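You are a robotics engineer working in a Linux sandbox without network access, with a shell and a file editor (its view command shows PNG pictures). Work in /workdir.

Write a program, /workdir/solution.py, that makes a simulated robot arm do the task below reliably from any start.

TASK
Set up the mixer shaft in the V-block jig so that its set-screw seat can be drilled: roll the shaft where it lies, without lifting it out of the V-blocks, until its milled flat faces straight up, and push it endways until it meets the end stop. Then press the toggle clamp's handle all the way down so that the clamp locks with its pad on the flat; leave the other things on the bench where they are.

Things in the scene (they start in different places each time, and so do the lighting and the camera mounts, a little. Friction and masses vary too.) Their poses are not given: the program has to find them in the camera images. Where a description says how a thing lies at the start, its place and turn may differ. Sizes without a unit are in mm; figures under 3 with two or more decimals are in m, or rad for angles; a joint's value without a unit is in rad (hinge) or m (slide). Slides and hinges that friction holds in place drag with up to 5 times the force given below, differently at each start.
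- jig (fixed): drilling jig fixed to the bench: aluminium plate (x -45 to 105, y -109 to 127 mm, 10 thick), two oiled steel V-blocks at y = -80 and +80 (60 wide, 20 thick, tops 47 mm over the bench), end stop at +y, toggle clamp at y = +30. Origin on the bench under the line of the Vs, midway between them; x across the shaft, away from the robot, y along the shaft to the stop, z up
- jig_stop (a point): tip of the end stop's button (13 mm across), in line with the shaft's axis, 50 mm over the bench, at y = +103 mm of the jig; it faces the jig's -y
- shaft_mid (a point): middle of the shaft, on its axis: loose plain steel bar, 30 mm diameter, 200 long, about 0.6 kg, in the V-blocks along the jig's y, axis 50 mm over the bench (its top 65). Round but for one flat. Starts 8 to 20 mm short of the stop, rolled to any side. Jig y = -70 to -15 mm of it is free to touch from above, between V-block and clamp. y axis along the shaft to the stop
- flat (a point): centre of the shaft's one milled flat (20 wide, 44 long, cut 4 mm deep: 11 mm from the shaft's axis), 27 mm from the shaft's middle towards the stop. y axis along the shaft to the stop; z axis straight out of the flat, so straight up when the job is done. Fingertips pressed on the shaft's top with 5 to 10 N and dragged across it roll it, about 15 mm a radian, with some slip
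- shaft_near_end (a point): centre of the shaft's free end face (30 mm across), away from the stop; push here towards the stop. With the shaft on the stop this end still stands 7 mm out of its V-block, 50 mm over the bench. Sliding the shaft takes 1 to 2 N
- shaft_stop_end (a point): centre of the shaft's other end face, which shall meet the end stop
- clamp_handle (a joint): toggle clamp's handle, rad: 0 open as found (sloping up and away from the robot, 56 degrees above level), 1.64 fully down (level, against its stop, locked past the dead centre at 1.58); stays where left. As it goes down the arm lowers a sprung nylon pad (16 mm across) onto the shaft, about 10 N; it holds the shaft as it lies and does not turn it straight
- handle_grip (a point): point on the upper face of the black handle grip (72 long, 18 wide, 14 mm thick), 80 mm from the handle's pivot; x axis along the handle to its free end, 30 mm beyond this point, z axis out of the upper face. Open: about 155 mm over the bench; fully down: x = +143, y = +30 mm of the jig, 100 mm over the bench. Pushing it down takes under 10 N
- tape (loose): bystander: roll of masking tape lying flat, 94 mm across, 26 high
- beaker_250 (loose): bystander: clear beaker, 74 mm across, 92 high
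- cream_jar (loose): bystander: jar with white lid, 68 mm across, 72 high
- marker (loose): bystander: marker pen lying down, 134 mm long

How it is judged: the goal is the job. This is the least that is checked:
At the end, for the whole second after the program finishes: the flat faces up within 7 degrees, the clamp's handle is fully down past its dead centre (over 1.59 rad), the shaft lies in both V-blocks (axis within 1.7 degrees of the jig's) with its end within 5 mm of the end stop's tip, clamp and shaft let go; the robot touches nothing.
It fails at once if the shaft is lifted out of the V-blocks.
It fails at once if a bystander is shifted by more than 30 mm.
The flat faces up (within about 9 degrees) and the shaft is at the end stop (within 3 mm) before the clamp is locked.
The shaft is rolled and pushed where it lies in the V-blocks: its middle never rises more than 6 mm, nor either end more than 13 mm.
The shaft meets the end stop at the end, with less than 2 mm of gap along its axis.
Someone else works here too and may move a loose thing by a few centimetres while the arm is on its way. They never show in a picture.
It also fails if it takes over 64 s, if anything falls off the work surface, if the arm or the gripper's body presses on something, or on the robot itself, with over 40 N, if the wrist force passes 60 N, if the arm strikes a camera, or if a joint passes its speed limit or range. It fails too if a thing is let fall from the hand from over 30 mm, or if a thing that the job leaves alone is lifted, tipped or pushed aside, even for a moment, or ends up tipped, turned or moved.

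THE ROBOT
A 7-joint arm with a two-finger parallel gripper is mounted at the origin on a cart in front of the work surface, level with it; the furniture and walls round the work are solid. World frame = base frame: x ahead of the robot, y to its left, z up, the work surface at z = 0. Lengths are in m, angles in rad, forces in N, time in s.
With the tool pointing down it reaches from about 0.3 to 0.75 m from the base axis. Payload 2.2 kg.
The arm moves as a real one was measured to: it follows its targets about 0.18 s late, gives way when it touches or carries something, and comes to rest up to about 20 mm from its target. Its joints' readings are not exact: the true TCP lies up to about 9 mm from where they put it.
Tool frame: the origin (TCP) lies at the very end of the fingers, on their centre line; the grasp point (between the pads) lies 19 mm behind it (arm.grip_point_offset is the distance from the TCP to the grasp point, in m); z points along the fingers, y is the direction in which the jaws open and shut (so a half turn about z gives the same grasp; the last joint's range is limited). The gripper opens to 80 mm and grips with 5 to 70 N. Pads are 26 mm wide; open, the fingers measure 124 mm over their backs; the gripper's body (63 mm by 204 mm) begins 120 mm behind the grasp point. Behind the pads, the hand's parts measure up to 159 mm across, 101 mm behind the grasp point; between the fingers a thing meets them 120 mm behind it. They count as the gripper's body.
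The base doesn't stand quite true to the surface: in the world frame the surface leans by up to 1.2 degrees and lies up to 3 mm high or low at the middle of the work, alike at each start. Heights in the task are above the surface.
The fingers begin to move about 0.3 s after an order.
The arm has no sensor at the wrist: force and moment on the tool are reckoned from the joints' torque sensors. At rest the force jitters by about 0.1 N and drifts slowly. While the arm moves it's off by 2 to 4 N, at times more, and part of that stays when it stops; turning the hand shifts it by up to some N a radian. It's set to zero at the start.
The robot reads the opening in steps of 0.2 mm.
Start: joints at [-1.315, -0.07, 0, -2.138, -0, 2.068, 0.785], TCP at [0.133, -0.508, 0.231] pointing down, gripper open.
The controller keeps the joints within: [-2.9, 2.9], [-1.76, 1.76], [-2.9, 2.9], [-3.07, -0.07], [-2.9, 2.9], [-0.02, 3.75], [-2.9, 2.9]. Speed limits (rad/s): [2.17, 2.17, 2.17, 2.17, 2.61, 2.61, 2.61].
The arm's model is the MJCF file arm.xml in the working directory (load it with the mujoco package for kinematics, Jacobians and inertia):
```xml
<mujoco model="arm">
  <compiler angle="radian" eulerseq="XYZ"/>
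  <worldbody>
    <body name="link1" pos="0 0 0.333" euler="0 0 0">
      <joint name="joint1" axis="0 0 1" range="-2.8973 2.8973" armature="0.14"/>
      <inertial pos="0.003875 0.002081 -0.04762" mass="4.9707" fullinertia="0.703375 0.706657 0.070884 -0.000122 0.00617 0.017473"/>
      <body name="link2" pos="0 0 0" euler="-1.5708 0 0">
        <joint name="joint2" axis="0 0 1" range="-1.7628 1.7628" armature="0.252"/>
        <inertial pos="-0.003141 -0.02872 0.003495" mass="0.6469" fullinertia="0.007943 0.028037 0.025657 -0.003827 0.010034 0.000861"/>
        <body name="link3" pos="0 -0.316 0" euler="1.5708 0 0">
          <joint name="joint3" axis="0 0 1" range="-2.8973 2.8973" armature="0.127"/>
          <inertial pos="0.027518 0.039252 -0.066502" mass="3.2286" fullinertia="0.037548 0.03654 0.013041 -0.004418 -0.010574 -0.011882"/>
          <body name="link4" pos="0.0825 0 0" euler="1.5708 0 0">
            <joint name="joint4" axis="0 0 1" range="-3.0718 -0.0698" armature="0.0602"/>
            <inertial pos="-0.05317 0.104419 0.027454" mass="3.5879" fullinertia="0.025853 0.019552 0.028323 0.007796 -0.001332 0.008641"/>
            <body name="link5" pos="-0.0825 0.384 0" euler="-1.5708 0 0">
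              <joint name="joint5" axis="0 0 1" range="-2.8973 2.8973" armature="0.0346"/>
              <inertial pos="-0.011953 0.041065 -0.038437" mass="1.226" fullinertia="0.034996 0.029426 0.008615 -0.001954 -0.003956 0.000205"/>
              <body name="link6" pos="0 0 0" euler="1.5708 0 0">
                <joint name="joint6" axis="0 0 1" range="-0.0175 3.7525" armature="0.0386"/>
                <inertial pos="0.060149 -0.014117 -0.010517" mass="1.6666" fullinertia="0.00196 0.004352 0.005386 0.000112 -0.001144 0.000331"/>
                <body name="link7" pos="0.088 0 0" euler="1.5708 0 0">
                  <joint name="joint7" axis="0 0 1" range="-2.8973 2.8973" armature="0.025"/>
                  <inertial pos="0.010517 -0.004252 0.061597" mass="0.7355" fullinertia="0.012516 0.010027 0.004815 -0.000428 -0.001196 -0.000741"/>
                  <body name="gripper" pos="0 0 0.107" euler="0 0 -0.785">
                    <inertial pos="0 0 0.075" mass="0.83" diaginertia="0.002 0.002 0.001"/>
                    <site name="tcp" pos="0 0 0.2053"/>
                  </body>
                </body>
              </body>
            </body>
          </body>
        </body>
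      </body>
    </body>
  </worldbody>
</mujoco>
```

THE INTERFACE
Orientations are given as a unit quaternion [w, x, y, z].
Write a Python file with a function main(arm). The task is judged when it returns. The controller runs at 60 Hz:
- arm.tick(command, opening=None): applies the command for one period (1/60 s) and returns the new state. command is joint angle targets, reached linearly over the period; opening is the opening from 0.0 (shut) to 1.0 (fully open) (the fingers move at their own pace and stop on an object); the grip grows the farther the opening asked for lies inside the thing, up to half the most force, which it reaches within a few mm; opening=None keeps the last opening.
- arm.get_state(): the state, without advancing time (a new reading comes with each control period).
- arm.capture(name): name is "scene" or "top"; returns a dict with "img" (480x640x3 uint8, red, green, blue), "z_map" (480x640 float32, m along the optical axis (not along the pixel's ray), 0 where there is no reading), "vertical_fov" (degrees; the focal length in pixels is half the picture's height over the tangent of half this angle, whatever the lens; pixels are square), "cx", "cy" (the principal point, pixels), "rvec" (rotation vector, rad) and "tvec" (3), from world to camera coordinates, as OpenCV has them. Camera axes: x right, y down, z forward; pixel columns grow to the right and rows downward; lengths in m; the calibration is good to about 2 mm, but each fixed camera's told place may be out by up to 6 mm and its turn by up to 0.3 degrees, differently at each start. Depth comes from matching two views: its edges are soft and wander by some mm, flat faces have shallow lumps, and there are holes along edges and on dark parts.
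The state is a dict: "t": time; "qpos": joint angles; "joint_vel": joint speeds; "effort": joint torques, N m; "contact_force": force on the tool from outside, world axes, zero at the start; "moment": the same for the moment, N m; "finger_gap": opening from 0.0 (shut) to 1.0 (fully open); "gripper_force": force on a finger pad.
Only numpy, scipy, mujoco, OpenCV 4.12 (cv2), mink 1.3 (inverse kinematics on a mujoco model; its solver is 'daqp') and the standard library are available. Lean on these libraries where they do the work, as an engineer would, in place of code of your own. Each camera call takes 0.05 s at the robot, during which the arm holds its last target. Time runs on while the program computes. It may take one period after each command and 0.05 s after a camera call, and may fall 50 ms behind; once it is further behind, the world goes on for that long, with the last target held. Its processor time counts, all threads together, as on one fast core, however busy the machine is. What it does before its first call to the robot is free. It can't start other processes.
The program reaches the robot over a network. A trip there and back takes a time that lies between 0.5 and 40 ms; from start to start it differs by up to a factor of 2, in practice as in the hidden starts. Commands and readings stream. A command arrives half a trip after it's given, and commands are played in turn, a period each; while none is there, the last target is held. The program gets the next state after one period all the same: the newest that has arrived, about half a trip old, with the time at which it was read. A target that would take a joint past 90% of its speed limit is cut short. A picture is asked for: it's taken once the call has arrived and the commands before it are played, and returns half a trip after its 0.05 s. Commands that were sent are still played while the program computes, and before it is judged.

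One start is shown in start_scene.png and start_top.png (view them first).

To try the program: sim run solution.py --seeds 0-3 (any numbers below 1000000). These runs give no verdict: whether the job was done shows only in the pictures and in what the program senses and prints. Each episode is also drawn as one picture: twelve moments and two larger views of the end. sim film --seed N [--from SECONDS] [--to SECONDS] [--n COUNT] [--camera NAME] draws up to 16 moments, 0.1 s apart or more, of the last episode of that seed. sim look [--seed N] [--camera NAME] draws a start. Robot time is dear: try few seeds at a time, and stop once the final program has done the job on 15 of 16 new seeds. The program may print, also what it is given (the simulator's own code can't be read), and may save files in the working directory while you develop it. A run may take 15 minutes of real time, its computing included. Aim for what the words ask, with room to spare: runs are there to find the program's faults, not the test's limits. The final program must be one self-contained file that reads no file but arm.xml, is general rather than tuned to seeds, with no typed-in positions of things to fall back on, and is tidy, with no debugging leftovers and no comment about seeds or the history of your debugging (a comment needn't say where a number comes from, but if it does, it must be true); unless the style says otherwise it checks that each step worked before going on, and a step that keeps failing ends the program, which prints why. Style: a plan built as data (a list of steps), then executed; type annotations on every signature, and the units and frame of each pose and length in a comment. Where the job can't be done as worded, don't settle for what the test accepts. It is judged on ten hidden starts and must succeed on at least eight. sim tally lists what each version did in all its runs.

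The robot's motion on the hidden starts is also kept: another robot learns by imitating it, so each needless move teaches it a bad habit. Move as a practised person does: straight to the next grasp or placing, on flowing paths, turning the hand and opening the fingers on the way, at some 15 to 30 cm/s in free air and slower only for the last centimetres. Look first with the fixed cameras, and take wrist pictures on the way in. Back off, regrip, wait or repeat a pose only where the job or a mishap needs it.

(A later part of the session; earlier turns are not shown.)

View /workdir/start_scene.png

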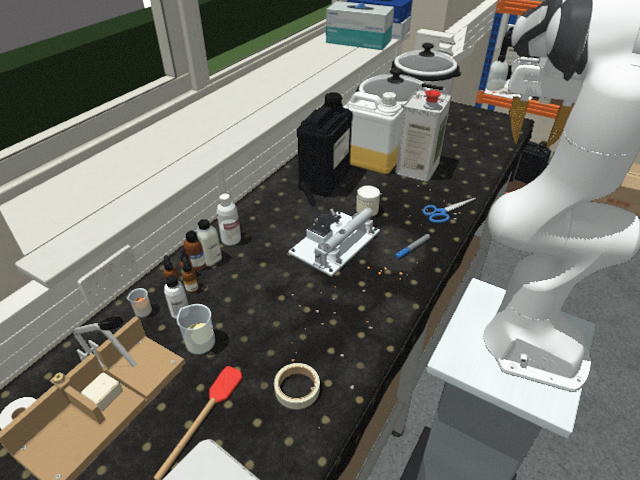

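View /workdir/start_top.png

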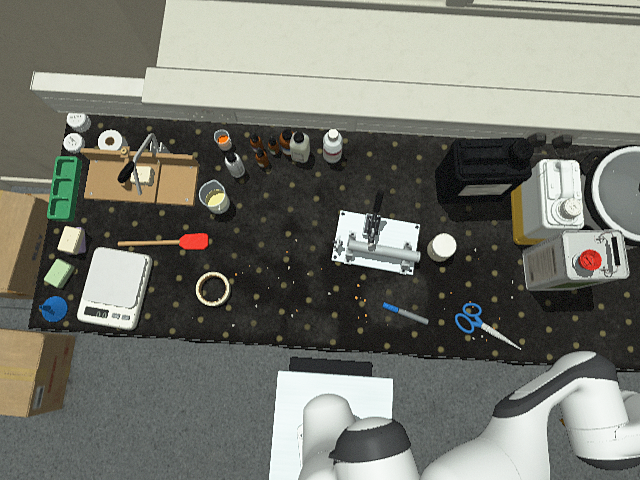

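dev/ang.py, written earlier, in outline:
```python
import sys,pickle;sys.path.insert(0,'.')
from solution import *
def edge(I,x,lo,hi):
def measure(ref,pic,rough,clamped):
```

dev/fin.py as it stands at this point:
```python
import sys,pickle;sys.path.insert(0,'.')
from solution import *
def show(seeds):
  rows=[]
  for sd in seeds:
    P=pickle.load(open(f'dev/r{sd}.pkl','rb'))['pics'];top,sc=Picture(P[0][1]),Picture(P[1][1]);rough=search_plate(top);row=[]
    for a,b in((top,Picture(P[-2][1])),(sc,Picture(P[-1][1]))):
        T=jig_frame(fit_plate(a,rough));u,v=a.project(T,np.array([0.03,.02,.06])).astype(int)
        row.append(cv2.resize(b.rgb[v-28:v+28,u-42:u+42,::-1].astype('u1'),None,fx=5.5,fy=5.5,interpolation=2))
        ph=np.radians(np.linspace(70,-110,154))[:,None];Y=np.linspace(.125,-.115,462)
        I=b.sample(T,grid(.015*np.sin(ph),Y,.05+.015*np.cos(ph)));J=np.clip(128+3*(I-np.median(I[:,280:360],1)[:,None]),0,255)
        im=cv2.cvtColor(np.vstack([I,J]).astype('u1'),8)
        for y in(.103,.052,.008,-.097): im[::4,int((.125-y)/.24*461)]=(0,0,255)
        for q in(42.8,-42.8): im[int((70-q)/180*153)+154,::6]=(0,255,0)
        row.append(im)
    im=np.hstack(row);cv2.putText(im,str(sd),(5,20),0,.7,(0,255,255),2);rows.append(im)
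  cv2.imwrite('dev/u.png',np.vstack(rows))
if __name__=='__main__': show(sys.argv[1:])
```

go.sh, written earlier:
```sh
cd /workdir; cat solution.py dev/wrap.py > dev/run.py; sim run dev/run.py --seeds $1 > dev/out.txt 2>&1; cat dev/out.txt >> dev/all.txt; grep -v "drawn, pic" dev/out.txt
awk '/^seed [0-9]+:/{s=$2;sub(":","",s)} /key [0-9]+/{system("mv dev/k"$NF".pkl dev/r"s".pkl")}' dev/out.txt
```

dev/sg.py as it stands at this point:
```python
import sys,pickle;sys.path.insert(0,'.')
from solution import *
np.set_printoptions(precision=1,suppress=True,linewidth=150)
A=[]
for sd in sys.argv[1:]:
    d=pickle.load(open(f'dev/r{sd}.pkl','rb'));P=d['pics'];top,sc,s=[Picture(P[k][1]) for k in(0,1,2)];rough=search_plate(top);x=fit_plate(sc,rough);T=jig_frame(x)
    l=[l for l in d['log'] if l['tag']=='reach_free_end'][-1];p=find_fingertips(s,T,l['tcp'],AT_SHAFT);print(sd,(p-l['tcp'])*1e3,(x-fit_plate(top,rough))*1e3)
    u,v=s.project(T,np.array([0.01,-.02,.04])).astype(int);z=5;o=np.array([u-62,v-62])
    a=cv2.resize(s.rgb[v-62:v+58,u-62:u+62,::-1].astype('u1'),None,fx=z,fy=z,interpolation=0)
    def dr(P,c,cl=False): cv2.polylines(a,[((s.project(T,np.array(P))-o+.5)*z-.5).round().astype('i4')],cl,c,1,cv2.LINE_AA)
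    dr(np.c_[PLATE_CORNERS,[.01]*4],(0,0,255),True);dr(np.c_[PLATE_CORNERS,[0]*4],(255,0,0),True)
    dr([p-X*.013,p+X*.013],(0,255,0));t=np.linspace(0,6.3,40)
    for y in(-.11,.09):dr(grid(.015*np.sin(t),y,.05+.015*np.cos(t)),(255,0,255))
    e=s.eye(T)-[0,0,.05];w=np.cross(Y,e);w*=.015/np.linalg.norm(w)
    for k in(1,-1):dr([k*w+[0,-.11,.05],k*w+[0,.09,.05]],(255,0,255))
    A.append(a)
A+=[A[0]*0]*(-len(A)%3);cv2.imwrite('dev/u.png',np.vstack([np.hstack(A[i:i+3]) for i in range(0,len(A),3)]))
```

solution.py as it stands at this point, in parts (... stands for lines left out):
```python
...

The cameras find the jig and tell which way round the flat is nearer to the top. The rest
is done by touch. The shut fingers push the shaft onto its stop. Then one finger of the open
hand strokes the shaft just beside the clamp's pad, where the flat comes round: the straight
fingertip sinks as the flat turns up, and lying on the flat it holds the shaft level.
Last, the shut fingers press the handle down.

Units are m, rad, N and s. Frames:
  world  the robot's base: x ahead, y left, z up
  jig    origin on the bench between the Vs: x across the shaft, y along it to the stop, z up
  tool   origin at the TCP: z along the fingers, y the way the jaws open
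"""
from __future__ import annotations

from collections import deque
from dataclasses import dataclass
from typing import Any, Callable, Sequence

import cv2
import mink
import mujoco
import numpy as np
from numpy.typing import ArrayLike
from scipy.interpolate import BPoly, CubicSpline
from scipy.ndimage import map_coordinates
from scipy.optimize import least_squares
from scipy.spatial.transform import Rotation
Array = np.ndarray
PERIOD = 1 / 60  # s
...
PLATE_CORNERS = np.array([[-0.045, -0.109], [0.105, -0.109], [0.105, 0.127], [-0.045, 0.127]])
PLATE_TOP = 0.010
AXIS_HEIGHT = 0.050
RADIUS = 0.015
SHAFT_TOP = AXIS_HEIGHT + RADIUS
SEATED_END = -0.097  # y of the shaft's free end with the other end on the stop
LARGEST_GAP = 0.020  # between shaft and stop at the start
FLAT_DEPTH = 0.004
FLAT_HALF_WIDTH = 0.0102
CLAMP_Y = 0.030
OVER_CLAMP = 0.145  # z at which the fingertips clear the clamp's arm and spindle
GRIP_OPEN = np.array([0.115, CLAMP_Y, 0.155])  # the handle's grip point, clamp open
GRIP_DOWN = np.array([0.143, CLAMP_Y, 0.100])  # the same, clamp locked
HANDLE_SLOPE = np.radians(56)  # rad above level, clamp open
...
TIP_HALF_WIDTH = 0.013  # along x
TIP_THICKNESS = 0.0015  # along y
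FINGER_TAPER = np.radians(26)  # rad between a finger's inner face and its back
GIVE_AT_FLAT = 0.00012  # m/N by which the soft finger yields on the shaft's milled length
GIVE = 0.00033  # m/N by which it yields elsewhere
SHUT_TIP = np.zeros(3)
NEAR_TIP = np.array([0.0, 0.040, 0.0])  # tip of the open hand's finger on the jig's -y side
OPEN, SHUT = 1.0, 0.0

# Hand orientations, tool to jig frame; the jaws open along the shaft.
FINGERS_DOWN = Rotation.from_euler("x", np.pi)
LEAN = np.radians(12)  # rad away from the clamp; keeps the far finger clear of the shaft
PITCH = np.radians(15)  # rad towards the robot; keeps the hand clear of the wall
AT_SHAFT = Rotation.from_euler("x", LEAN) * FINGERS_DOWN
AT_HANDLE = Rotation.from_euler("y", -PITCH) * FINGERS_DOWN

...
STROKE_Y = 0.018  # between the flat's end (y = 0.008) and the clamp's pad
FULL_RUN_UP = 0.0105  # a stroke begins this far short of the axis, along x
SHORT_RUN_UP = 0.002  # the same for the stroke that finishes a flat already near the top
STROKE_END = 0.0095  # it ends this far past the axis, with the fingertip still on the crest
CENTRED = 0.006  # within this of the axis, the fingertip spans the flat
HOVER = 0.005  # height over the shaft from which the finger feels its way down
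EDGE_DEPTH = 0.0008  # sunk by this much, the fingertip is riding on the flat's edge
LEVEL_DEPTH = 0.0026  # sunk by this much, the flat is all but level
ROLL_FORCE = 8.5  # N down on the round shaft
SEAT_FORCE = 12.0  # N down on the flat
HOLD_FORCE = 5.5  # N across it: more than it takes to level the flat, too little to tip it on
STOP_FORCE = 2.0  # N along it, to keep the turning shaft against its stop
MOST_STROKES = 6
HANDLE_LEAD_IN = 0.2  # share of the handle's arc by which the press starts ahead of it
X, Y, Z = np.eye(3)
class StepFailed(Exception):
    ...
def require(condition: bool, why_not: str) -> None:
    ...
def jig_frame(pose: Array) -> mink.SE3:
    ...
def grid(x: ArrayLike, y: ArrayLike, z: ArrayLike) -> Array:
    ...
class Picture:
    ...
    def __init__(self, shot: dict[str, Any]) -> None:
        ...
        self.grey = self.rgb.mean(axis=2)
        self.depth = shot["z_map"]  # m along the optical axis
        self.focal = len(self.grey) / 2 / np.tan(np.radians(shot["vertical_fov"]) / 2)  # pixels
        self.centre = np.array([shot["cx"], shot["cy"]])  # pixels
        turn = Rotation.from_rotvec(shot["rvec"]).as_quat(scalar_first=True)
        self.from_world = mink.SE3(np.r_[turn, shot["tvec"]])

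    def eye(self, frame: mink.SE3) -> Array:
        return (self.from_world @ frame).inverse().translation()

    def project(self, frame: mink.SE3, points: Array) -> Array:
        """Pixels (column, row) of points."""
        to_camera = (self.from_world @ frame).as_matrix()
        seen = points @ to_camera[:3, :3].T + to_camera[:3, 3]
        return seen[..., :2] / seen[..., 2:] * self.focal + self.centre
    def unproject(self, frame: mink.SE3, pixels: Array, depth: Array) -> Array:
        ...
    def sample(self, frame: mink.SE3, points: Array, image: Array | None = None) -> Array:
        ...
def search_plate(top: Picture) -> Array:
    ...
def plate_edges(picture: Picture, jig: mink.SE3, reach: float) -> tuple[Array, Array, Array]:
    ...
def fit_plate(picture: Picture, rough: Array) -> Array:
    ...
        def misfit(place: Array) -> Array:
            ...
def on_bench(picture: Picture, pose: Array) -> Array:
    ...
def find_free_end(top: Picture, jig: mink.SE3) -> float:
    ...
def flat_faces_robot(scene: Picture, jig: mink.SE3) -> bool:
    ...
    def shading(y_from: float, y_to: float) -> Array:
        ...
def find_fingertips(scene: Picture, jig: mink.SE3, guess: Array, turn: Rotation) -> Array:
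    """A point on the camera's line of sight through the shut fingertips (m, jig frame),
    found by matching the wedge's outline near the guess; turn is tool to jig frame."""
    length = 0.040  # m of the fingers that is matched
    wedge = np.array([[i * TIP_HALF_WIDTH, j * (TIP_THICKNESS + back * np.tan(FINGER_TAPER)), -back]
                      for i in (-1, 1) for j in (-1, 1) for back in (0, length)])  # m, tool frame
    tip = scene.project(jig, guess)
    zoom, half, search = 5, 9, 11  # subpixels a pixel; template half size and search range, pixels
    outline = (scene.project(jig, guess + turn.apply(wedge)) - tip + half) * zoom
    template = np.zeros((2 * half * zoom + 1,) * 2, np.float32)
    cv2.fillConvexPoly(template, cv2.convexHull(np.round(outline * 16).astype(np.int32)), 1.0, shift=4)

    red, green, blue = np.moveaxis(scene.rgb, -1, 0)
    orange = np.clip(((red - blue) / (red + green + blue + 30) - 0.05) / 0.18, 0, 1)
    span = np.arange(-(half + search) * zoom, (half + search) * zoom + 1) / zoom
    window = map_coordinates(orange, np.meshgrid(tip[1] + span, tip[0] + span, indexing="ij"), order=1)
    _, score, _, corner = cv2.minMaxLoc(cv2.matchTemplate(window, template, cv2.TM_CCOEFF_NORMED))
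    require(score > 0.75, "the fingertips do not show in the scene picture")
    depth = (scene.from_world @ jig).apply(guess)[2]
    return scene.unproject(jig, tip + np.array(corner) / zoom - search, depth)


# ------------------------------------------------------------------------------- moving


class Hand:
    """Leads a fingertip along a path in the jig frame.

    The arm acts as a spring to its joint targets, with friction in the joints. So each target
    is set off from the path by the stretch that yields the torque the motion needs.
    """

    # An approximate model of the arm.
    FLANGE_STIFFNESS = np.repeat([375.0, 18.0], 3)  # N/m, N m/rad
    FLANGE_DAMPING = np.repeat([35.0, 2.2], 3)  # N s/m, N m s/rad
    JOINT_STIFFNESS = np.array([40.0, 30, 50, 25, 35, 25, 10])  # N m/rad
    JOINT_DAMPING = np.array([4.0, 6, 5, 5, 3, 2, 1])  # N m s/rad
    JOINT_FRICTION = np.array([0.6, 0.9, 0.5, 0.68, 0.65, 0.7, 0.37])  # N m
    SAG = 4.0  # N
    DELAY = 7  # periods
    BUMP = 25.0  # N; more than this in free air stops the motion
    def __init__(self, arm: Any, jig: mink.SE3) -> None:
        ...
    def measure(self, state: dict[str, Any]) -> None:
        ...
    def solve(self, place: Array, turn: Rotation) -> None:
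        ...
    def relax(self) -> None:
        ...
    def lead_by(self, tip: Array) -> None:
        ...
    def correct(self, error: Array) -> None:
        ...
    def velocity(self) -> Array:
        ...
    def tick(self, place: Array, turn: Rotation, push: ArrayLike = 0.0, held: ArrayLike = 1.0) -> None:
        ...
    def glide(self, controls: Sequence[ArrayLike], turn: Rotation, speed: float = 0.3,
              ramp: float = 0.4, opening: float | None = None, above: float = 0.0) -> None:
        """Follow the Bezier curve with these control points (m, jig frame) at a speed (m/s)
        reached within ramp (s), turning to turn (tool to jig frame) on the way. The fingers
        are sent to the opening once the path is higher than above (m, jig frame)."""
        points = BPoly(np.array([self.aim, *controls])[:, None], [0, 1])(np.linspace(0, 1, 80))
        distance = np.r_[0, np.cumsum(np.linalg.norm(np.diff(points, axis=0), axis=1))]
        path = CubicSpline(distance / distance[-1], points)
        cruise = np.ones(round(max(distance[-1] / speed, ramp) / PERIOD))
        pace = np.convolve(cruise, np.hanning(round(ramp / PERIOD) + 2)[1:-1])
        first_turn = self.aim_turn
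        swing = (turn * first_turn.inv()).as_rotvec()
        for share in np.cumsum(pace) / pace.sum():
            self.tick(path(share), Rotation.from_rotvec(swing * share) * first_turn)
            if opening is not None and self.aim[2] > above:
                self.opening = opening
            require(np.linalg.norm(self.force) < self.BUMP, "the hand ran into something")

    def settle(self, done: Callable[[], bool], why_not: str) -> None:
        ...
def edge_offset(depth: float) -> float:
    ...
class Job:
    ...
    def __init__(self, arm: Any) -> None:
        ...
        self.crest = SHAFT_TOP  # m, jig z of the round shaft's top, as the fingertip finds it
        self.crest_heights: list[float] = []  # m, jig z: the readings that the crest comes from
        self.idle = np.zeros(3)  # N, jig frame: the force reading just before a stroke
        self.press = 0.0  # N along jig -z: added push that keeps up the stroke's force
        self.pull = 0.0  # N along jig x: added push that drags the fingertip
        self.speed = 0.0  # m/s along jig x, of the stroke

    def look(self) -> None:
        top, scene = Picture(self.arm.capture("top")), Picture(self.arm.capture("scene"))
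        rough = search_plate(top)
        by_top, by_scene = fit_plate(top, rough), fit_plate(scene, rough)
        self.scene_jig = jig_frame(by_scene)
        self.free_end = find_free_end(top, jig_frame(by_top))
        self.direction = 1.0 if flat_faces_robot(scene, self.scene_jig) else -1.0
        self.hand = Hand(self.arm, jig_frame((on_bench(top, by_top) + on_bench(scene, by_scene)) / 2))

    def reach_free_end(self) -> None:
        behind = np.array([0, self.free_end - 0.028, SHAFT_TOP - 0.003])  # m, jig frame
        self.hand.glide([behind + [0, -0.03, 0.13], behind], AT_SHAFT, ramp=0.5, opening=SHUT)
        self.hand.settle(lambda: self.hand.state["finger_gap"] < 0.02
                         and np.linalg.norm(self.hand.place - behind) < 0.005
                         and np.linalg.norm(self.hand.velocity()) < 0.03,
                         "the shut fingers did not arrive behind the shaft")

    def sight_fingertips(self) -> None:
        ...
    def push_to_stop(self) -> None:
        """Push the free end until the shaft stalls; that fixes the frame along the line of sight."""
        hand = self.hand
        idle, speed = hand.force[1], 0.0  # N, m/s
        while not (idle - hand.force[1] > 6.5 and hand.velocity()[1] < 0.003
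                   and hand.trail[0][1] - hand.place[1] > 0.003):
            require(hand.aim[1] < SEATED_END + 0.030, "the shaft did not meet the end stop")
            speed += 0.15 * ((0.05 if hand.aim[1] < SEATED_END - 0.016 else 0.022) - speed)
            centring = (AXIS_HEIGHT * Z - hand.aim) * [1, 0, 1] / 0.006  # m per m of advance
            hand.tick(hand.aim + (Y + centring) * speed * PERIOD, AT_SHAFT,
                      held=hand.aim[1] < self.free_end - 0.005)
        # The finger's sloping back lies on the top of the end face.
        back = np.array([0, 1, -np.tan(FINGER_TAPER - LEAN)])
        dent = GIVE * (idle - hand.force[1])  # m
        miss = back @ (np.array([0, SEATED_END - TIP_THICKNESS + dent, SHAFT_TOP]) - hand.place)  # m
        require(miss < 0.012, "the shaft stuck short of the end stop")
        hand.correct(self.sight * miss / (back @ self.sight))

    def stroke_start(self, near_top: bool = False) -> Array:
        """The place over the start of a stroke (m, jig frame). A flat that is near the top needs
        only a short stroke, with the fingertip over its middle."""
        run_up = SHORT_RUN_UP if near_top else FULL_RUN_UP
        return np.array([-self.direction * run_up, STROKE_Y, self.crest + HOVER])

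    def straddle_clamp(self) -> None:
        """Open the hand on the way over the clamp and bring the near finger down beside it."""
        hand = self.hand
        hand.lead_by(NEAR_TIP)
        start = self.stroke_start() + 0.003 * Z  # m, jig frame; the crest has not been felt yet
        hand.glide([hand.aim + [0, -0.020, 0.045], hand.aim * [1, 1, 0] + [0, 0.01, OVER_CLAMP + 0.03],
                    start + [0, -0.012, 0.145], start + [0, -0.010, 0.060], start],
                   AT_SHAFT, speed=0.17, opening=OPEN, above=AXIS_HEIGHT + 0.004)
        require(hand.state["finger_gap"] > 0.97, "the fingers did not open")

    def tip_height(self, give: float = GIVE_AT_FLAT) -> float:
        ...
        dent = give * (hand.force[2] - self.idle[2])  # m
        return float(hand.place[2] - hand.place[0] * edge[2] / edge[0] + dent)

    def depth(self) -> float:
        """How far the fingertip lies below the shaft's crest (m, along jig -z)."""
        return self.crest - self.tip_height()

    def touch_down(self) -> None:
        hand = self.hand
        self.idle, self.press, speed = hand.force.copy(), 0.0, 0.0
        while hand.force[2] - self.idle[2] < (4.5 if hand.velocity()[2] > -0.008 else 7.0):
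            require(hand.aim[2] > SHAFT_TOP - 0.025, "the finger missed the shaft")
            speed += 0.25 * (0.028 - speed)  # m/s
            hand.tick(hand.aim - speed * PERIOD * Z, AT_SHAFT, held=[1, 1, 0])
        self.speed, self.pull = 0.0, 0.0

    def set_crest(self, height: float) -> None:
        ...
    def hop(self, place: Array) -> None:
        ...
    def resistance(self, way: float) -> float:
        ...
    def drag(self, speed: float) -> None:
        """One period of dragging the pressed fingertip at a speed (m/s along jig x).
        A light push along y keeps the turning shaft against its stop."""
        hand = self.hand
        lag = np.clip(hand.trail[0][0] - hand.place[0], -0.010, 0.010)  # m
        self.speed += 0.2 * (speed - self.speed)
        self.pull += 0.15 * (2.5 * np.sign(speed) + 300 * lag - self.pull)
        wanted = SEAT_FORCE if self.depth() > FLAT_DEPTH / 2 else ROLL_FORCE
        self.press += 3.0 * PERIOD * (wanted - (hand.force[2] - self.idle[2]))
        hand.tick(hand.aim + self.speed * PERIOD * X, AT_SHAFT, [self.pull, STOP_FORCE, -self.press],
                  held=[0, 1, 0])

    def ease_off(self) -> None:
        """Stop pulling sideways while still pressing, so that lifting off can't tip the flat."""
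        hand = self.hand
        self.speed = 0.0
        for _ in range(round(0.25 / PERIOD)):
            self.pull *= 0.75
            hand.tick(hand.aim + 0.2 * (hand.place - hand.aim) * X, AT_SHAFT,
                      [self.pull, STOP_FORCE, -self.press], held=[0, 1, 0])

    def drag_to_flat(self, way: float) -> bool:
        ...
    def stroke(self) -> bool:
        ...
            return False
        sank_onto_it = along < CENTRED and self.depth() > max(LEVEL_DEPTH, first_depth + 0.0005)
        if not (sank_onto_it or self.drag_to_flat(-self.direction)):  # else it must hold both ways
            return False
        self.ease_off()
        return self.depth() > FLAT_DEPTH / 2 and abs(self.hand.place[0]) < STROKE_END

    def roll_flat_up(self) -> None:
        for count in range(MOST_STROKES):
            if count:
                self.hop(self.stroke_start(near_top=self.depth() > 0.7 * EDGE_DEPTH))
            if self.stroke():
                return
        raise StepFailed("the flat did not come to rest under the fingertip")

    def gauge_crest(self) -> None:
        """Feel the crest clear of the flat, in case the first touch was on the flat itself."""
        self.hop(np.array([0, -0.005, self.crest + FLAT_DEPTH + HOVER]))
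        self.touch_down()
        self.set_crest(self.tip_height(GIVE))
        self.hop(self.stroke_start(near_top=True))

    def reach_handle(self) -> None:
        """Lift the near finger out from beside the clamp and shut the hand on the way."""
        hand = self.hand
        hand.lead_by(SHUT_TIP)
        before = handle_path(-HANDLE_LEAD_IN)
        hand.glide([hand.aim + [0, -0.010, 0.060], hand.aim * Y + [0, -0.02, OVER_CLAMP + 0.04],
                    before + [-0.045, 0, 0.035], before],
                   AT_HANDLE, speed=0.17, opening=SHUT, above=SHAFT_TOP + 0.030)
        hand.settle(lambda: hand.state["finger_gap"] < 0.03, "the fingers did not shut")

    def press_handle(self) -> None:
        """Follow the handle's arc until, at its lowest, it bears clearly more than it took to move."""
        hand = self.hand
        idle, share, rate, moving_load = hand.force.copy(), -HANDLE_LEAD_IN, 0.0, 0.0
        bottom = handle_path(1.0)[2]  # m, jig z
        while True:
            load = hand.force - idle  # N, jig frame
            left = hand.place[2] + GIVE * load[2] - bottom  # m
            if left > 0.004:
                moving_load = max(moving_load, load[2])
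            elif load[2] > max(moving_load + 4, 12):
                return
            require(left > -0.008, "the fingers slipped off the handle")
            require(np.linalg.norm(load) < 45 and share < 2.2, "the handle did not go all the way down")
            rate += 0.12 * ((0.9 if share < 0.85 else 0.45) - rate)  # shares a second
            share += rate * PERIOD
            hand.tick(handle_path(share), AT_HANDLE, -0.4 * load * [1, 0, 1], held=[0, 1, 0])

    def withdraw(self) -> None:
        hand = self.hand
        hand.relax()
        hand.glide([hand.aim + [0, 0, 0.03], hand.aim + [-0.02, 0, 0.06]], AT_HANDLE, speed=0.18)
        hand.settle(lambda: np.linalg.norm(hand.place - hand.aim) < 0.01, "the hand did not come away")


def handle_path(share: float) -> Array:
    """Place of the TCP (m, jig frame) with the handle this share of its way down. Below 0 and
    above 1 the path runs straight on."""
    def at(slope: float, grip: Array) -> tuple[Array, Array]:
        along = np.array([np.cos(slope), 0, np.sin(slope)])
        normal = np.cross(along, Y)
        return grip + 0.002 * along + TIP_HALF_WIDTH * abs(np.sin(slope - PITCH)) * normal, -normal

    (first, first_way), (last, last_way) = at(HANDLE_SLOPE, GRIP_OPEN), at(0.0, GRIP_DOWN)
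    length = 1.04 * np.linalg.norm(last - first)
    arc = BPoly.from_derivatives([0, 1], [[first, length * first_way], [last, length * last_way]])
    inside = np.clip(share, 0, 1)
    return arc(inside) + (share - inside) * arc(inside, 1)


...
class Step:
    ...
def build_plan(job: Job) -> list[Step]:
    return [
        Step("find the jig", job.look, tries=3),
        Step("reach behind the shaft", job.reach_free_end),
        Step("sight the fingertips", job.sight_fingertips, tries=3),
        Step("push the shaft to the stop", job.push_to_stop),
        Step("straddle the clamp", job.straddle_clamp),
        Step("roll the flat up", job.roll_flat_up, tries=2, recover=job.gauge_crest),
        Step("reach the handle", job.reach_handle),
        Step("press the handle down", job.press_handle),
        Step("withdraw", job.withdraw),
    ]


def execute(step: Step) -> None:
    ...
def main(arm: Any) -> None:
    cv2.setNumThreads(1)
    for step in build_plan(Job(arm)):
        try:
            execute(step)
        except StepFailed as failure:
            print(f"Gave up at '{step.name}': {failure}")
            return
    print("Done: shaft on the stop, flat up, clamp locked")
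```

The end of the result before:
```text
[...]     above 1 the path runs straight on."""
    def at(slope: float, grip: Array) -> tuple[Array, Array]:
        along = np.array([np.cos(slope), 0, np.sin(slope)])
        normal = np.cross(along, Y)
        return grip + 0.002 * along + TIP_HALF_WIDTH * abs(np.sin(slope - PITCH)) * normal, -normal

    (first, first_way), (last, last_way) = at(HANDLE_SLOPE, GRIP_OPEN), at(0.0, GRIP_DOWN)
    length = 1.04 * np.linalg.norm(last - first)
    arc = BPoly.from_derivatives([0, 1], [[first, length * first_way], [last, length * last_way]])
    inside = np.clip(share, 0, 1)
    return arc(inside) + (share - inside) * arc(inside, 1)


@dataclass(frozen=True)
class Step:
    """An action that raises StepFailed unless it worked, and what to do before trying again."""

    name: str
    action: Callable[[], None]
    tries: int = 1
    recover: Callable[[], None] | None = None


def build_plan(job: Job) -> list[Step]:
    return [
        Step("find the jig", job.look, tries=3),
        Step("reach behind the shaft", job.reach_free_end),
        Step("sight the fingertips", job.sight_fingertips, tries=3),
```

```bash
cd /workdir; python - <<'E'
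s=open('solution.py').read()
def rep(a,b):
    global s
    assert s.count(a)==1,a
    s=s.replace(a,b)
rep("SEATED_END + 0.030,","SEATED_END + 0.040,")
rep("    BUMP = 25.0  # N; more than this in free air stops the motion","    BUMP = 20.0  # N; a rise in force by this much stops a move through free air")
rep("        first_turn = self.aim_turn\n","        first_turn, limit = self.aim_turn, np.linalg.norm(self.force) + self.BUMP\n")
rep("< self.BUMP, ","< limit, ")
rep("""    def withdraw(self) -> None:
        hand = self.hand
        hand.relax()
        hand.glide([hand.aim + [0, 0, 0.03], hand.aim + [-0.02, 0, 0.06]], AT_HANDLE, speed=0.18)
""",'''    def withdraw(self) -> None:
        """Draw the hand back along the fingers, clear of whatever they touch."""
        hand = self.hand
        hand.relax()
        hand.glide([hand.aim - 0.06 * hand.aim_turn.apply(Z)], hand.aim_turn, speed=0.18)
''')
rep("""    for step in build_plan(Job(arm)):""","""    job = Job(arm)
    for step in build_plan(job):""")
rep("""{failure}")
            return
""","""{failure}")
            if hasattr(job, "hand"):
                with suppress(StepFailed):
                    job.withdraw()
            return
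""")
rep("from dataclasses","from contextlib import suppress\nfrom dataclasses")
rep("        idle, share, rate, moving_load = hand.force.copy(), -HANDLE_LEAD_IN, 0.0, 0.0\n","        idle, moving_load = hand.force.copy(), 0.0  # N, jig frame\n        share, rate = -HANDLE_LEAD_IN, 0.0  # of the arc; shares a second\n")
rep("- rate)  # shares a second","- rate)")
rep("        before = handle_path(-HANDLE_LEAD_IN)\n","        before = handle_path(-HANDLE_LEAD_IN)  # m, jig frame\n")
rep("""    def at(slope: float, grip: Array) -> tuple[Array, Array]:
""",'''
    def at(slope: float, grip: Array) -> tuple[Array, Array]:
        """TCP place (m) and direction of travel for a slope (rad) and grip point (m), jig frame."""
''')
rep("    length = 1.04 * np.linalg.norm(last - first)\n","    length = 1.04 * np.linalg.norm(last - first)  # m along the arc\n")
rep("""    def touch_down(self) -> None:
        hand = self.hand
        self.idle, self.press, speed = hand.force.copy(), 0.0, 0.0
""",'''    def touch_down(self) -> None:
        """Lower the fingertip until it bears on the shaft."""
        hand = self.hand
        self.idle, self.press, speed = hand.force.copy(), 0.0, 0.0
''')
rep("    def look(self) -> None:\n",'    def look(self) -> None:\n        """Find the jig and the shaft\'s free end, and choose the way to roll."""\n')
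rep("    def reach_free_end(self) -> None:\n",'    def reach_free_end(self) -> None:\n        """Shut the hand on the way to just behind the shaft."""\n')
rep("    def roll_flat_up(self) -> None:\n",'    def roll_flat_up(self) -> None:\n        """Stroke the shaft until the flat lies level under the fingertip."""\n')
rep("    def eye(self, frame: mink.SE3) -> Array:\n",'    def eye(self, frame: mink.SE3) -> Array:\n        """The camera\'s place."""\n')
rep('''m/s along jig x).
        A light push along y keeps the turning shaft against its stop."""''','''m/s along jig x)."""''')
rep("pass" if False else "# Hand orientations","# Hand orientations")
rep("ease_off(self) -> None:\n        \"\"\"Stop pulling sideways while still pressing, so that lifting off can't tip the flat.\"\"\"\n        hand = self.hand\n        self.speed = 0.0\n","ease_off(self) -> None:\n        \"\"\"Stop pulling sideways while still pressing, so that lifting off can't tip the flat.\"\"\"\n        hand = self.hand\n")
rep("Units are m, rad, N and s. Frames:","Units are m, rad, N and s; the paths and forces in Job are in the jig frame. Frames:")
open('solution.py','w').write(s)
E
cat > dev/chk.py <<'E'
from ang import *
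from fin import show
for sd in sys.argv[1:]:
    d=pickle.load(open(f'dev/r{sd}.pkl','rb'));P=d['pics'];R=[Picture(P[0][1]),Picture(P[1][1])];rough=search_plate(R[0]);o=[]
    for c in(0,1):
        s,rd,fl,far,near,x,v=measure(R[c],Picture(P[-2+c][1]),rough,True);o.append(round(float(np.degrees(v+np.arcsin(x/.015))+42.8)+5,1))
    T=jig_frame(fit_plate(R[0],rough));b=Picture(P[-2][1]);y=np.arange(-.005,.065,.0002);I=b.sample(T,grid(np.linspace(-.008,-.004,5)[:,None],y,.0625)).mean(0)
    L=d['log'];F0=np.median([l['F'] for l in L if l['tag']=='straddle_clamp'],0);pk=lambda t,k=0:round(max(float(np.linalg.norm(l['F']-F0)) for l in [l for l in L if l['tag']==t][k:]),1)
    print(sd,'angle top/scene',o,'flat ends mm',np.round([edge(I,y,0,.013)*1e3,edge(I,y,.047,.06)*1e3],1),'free-air peak N',pk('straddle_clamp',30),pk('reach_handle',30),'handle',pk('press_handle'))
show(sys.argv[1:])
E
python dev/chk.py 1 2 3 4; md5sum solution.py; bash dev/go.sh 100-103 | grep -vE "correct|look|reach_|straddle|printed|key|withdraw"; python dev/chk.py 100 101 102 103
```

View /workdir/dev/u.png

```text
1 angle top/scene [2.0, 3.8] flat ends mm [ 8.2 51.6] free-air peak N 1.8 2.0 handle 12.8
2 angle top/scene [26.7, 15.1] flat ends mm [ 8.9 50. ] free-air peak N 1.8 1.9 handle 12.2
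3 angle top/scene [2.5, 5.2] flat ends mm [ 8.9 53. ] free-air peak N 1.5 1.5 handle 14.2
4 angle top/scene [-2.0, -3.3] flat ends mm [ 7.3 51.5] free-air peak N 1.7 2.7 handle 13.1
5b1bb8d9bb5c8c93bbcd5ffbb9453e37  solution.py
seed 100: ran (18.47 s, 0.28 s of it while the program computed)
  peaks (forces smoothed over 0.04 s; joint_speed as a share of its limit): {'wrist_N': 16.11, 'joint_speed': 0.6}
    push_to_stop t=4.5 at [   1.5 -100.3   49.2] F=[-2.  -4.5  3.1] dir 1.0 depth 15.4 crest 65.0
    touch_down t=7.2 at [-9.9 18.7 64.4] F=[0.3 0.8 7.1] dir 1.0 depth -0.1 crest 65.0
    drag_to_flat t=7.8 at [ 2.5 19.5 63.6] F=[-3.2 -0.1  6.7] dir 1.0 depth 0.9 crest 65.1
    touch_down t=9.0 at [-2.2 16.8 61.6] F=[-1.2  0.2  6.5] dir 1.0 depth 2.9 crest 65.1
    drag_to_flat t=9.6 at [ 0.2 17.3 60.6] F=[-5.7 -3.  13.2] dir 1.0 depth 3.0 crest 65.1
    drag_to_flat t=10.8 at [-1.4 17.5 60.5] F=[ 5.4 -1.7 12.5] dir 1.0 depth 3.3 crest 65.1
    press_handle t=14.8 at [147.4  30.8  98. ] F=[-3.6  1.7 13.3] dir 1.0 depth 6.7 crest 65.1
    Done: shaft on the stop, flat up, clamp locked
seed 101: ran (19.27 s, 0.26 s of it while the program computed)
  peaks (forces smoothed over 0.04 s; joint_speed as a share of its limit): {'wrist_N': 15.72, 'joint_speed': 0.49}
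    push_to_stop t=4.5 at [ -1.3 -99.2  53.7] F=[-3.5 -8.4  1.2] dir -1.0 depth 11.1 crest 65.0
    touch_down t=7.2 at [11.  17.8 65.6] F=[-4.4 -1.9  5.6] dir -1.0 depth -1.4 crest 65.0
    drag_to_flat t=8.3 at [-9.8 19.1 63.7] F=[ 2.3 -2.9  7.3] dir -1.0 depth 0.3 crest 65.1
    touch_down t=9.5 at [10.8 17.6 64. ] F=[-5.1 -1.5  5. ] dir -1.0 depth 0.4 crest 65.1
    drag_to_flat t=10.8 at [-7.2 18.2 60. ] F=[ 3.6 -2.8  9.6] dir -1.0 depth 3.8 crest 65.0
    drag_to_flat t=11.6 at [-6.4 18.3 59.8] F=[-7.  -5.1 13.8] dir -1.0 depth 3.5 crest 65.0
    press_handle t=15.6 at [148.2  30.8  97.6] F=[-7.  -1.1 12.4] dir -1.0 depth 7.5 crest 65.0
    Done: shaft on the stop, flat up, clamp locked
seed 102: ran (20.22 s, 0.28 s of it while the program computed)
  peaks (forces smoothed over 0.04 s; joint_speed as a share of its limit): {'wrist_N': 15.68, 'joint_speed': 0.61}
    push_to_stop t=4.5 at [ -1.  -99.2  53.4] F=[-1.  -7.   4.7] dir -1.0 depth 11.0 crest 65.0
    touch_down t=7.1 at [11.2 18.8 64.7] F=[-1.2 -0.4  5.3] dir -1.0 depth -0.5 crest 65.0
    drag_to_flat t=8.2 at [-9.8 20.1 64. ] F=[4.7 0.2 6.9] dir -1.0 depth 0.3 crest 65.3
    touch_down t=9.3 at [10.8 16.8 64.4] F=[-0.4 -1.7  5.8] dir -1.0 depth 0.3 crest 65.3
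    drag_to_flat t=10.4 at [-9.9 18.4 63.5] F=[ 4.7 -1.9  9.7] dir -1.0 depth 0.6 crest 65.1
    touch_down t=11.5 at [ 2.4 17.4 62.8] F=[-1.  -1.3  5.7] dir -1.0 depth 1.7 crest 65.1
    drag_to_flat t=12.6 at [-5.3 17.8 60.3] F=[ 5.8 -1.9 11.7] dir -1.0 depth 3.4 crest 65.1
    press_handle t=16.5 at [147.   30.4  98.2] F=[-4.3 -0.3 11. ] dir -1.0 depth 6.3 crest 65.1
    Done: shaft on the stop, flat up, clamp locked
seed 103: ran (7.58 s, 0.27 s of it while the program computed)
  peaks (forces smoothed over 0.04 s; joint_speed as a share of its limit): {'wrist_N': 6.92, 'joint_speed': 0.55}
    push_to_stop t=4.2 at [   1.2 -111.9   52. ] F=[-1.5 -4.   0.7] dir -1.0 depth 12.9 crest 65.0
    Gave up at 'push the shaft to the stop': the shaft stuck short of the end stop
4 run
100 angle top/scene [0.8, 0.7] flat ends mm [ 7.5 50.9] free-air peak N 2.0 1.8 handle 12.8
101 angle top/scene [-8.7, 27.1] flat ends mm [ 9.7 52.2] free-air peak N 1.8 2.8 handle 13.0
102 angle top/scene [-7.3, -0.2] flat ends mm [12.8 50.1] free-air peak N 1.6 1.6 handle 11.8
numpy/_core/fromnumeric.py:3860: RuntimeWarning: Mean of empty slice.
  return _methods._mean(a, axis=axis, dtype=dtype,
numpy/_core/_methods.py:144: RuntimeWarning: invalid value encountered in scalar divide
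  ret = ret.dtype.type(ret / rcount)
Traceback (most recent call last):
  File "/workdir/dev/chk.py", line 9, in <module>
    print(sd,'angle top/scene',o,'flat ends mm',np.round([edge(I,y,0,.013)*1e3,edge(I,y,.047,.06)*1e3],1),'free-air peak N',pk('straddle_clamp',30),pk('reach_handle',30),'handle',pk('press_handle'))
                                                                                                                            ~~^^^^^^^^^^^^^^^^^^^^^
  File "/workdir/dev/chk.py", line 8, in <lambda>
    L=d['log'];F0=np.median([l['F'] for l in L if l['tag']=='straddle_clamp'],0);pk=lambda t,k=0:round(max(float(np.linalg.norm(l['F']-F0)) for l in [l for l in L if l['tag']==t][k:]),1)
                                                                                                       ~~~^^^^^^^^^^^^^^^^^^^^^^^^^^^^^^^^^^^^^^^^^^^^^^^^^^^^^^^^^^^^^^^^^^^^^^^^^^^^^
ValueError: max() iterable argument is empty
```

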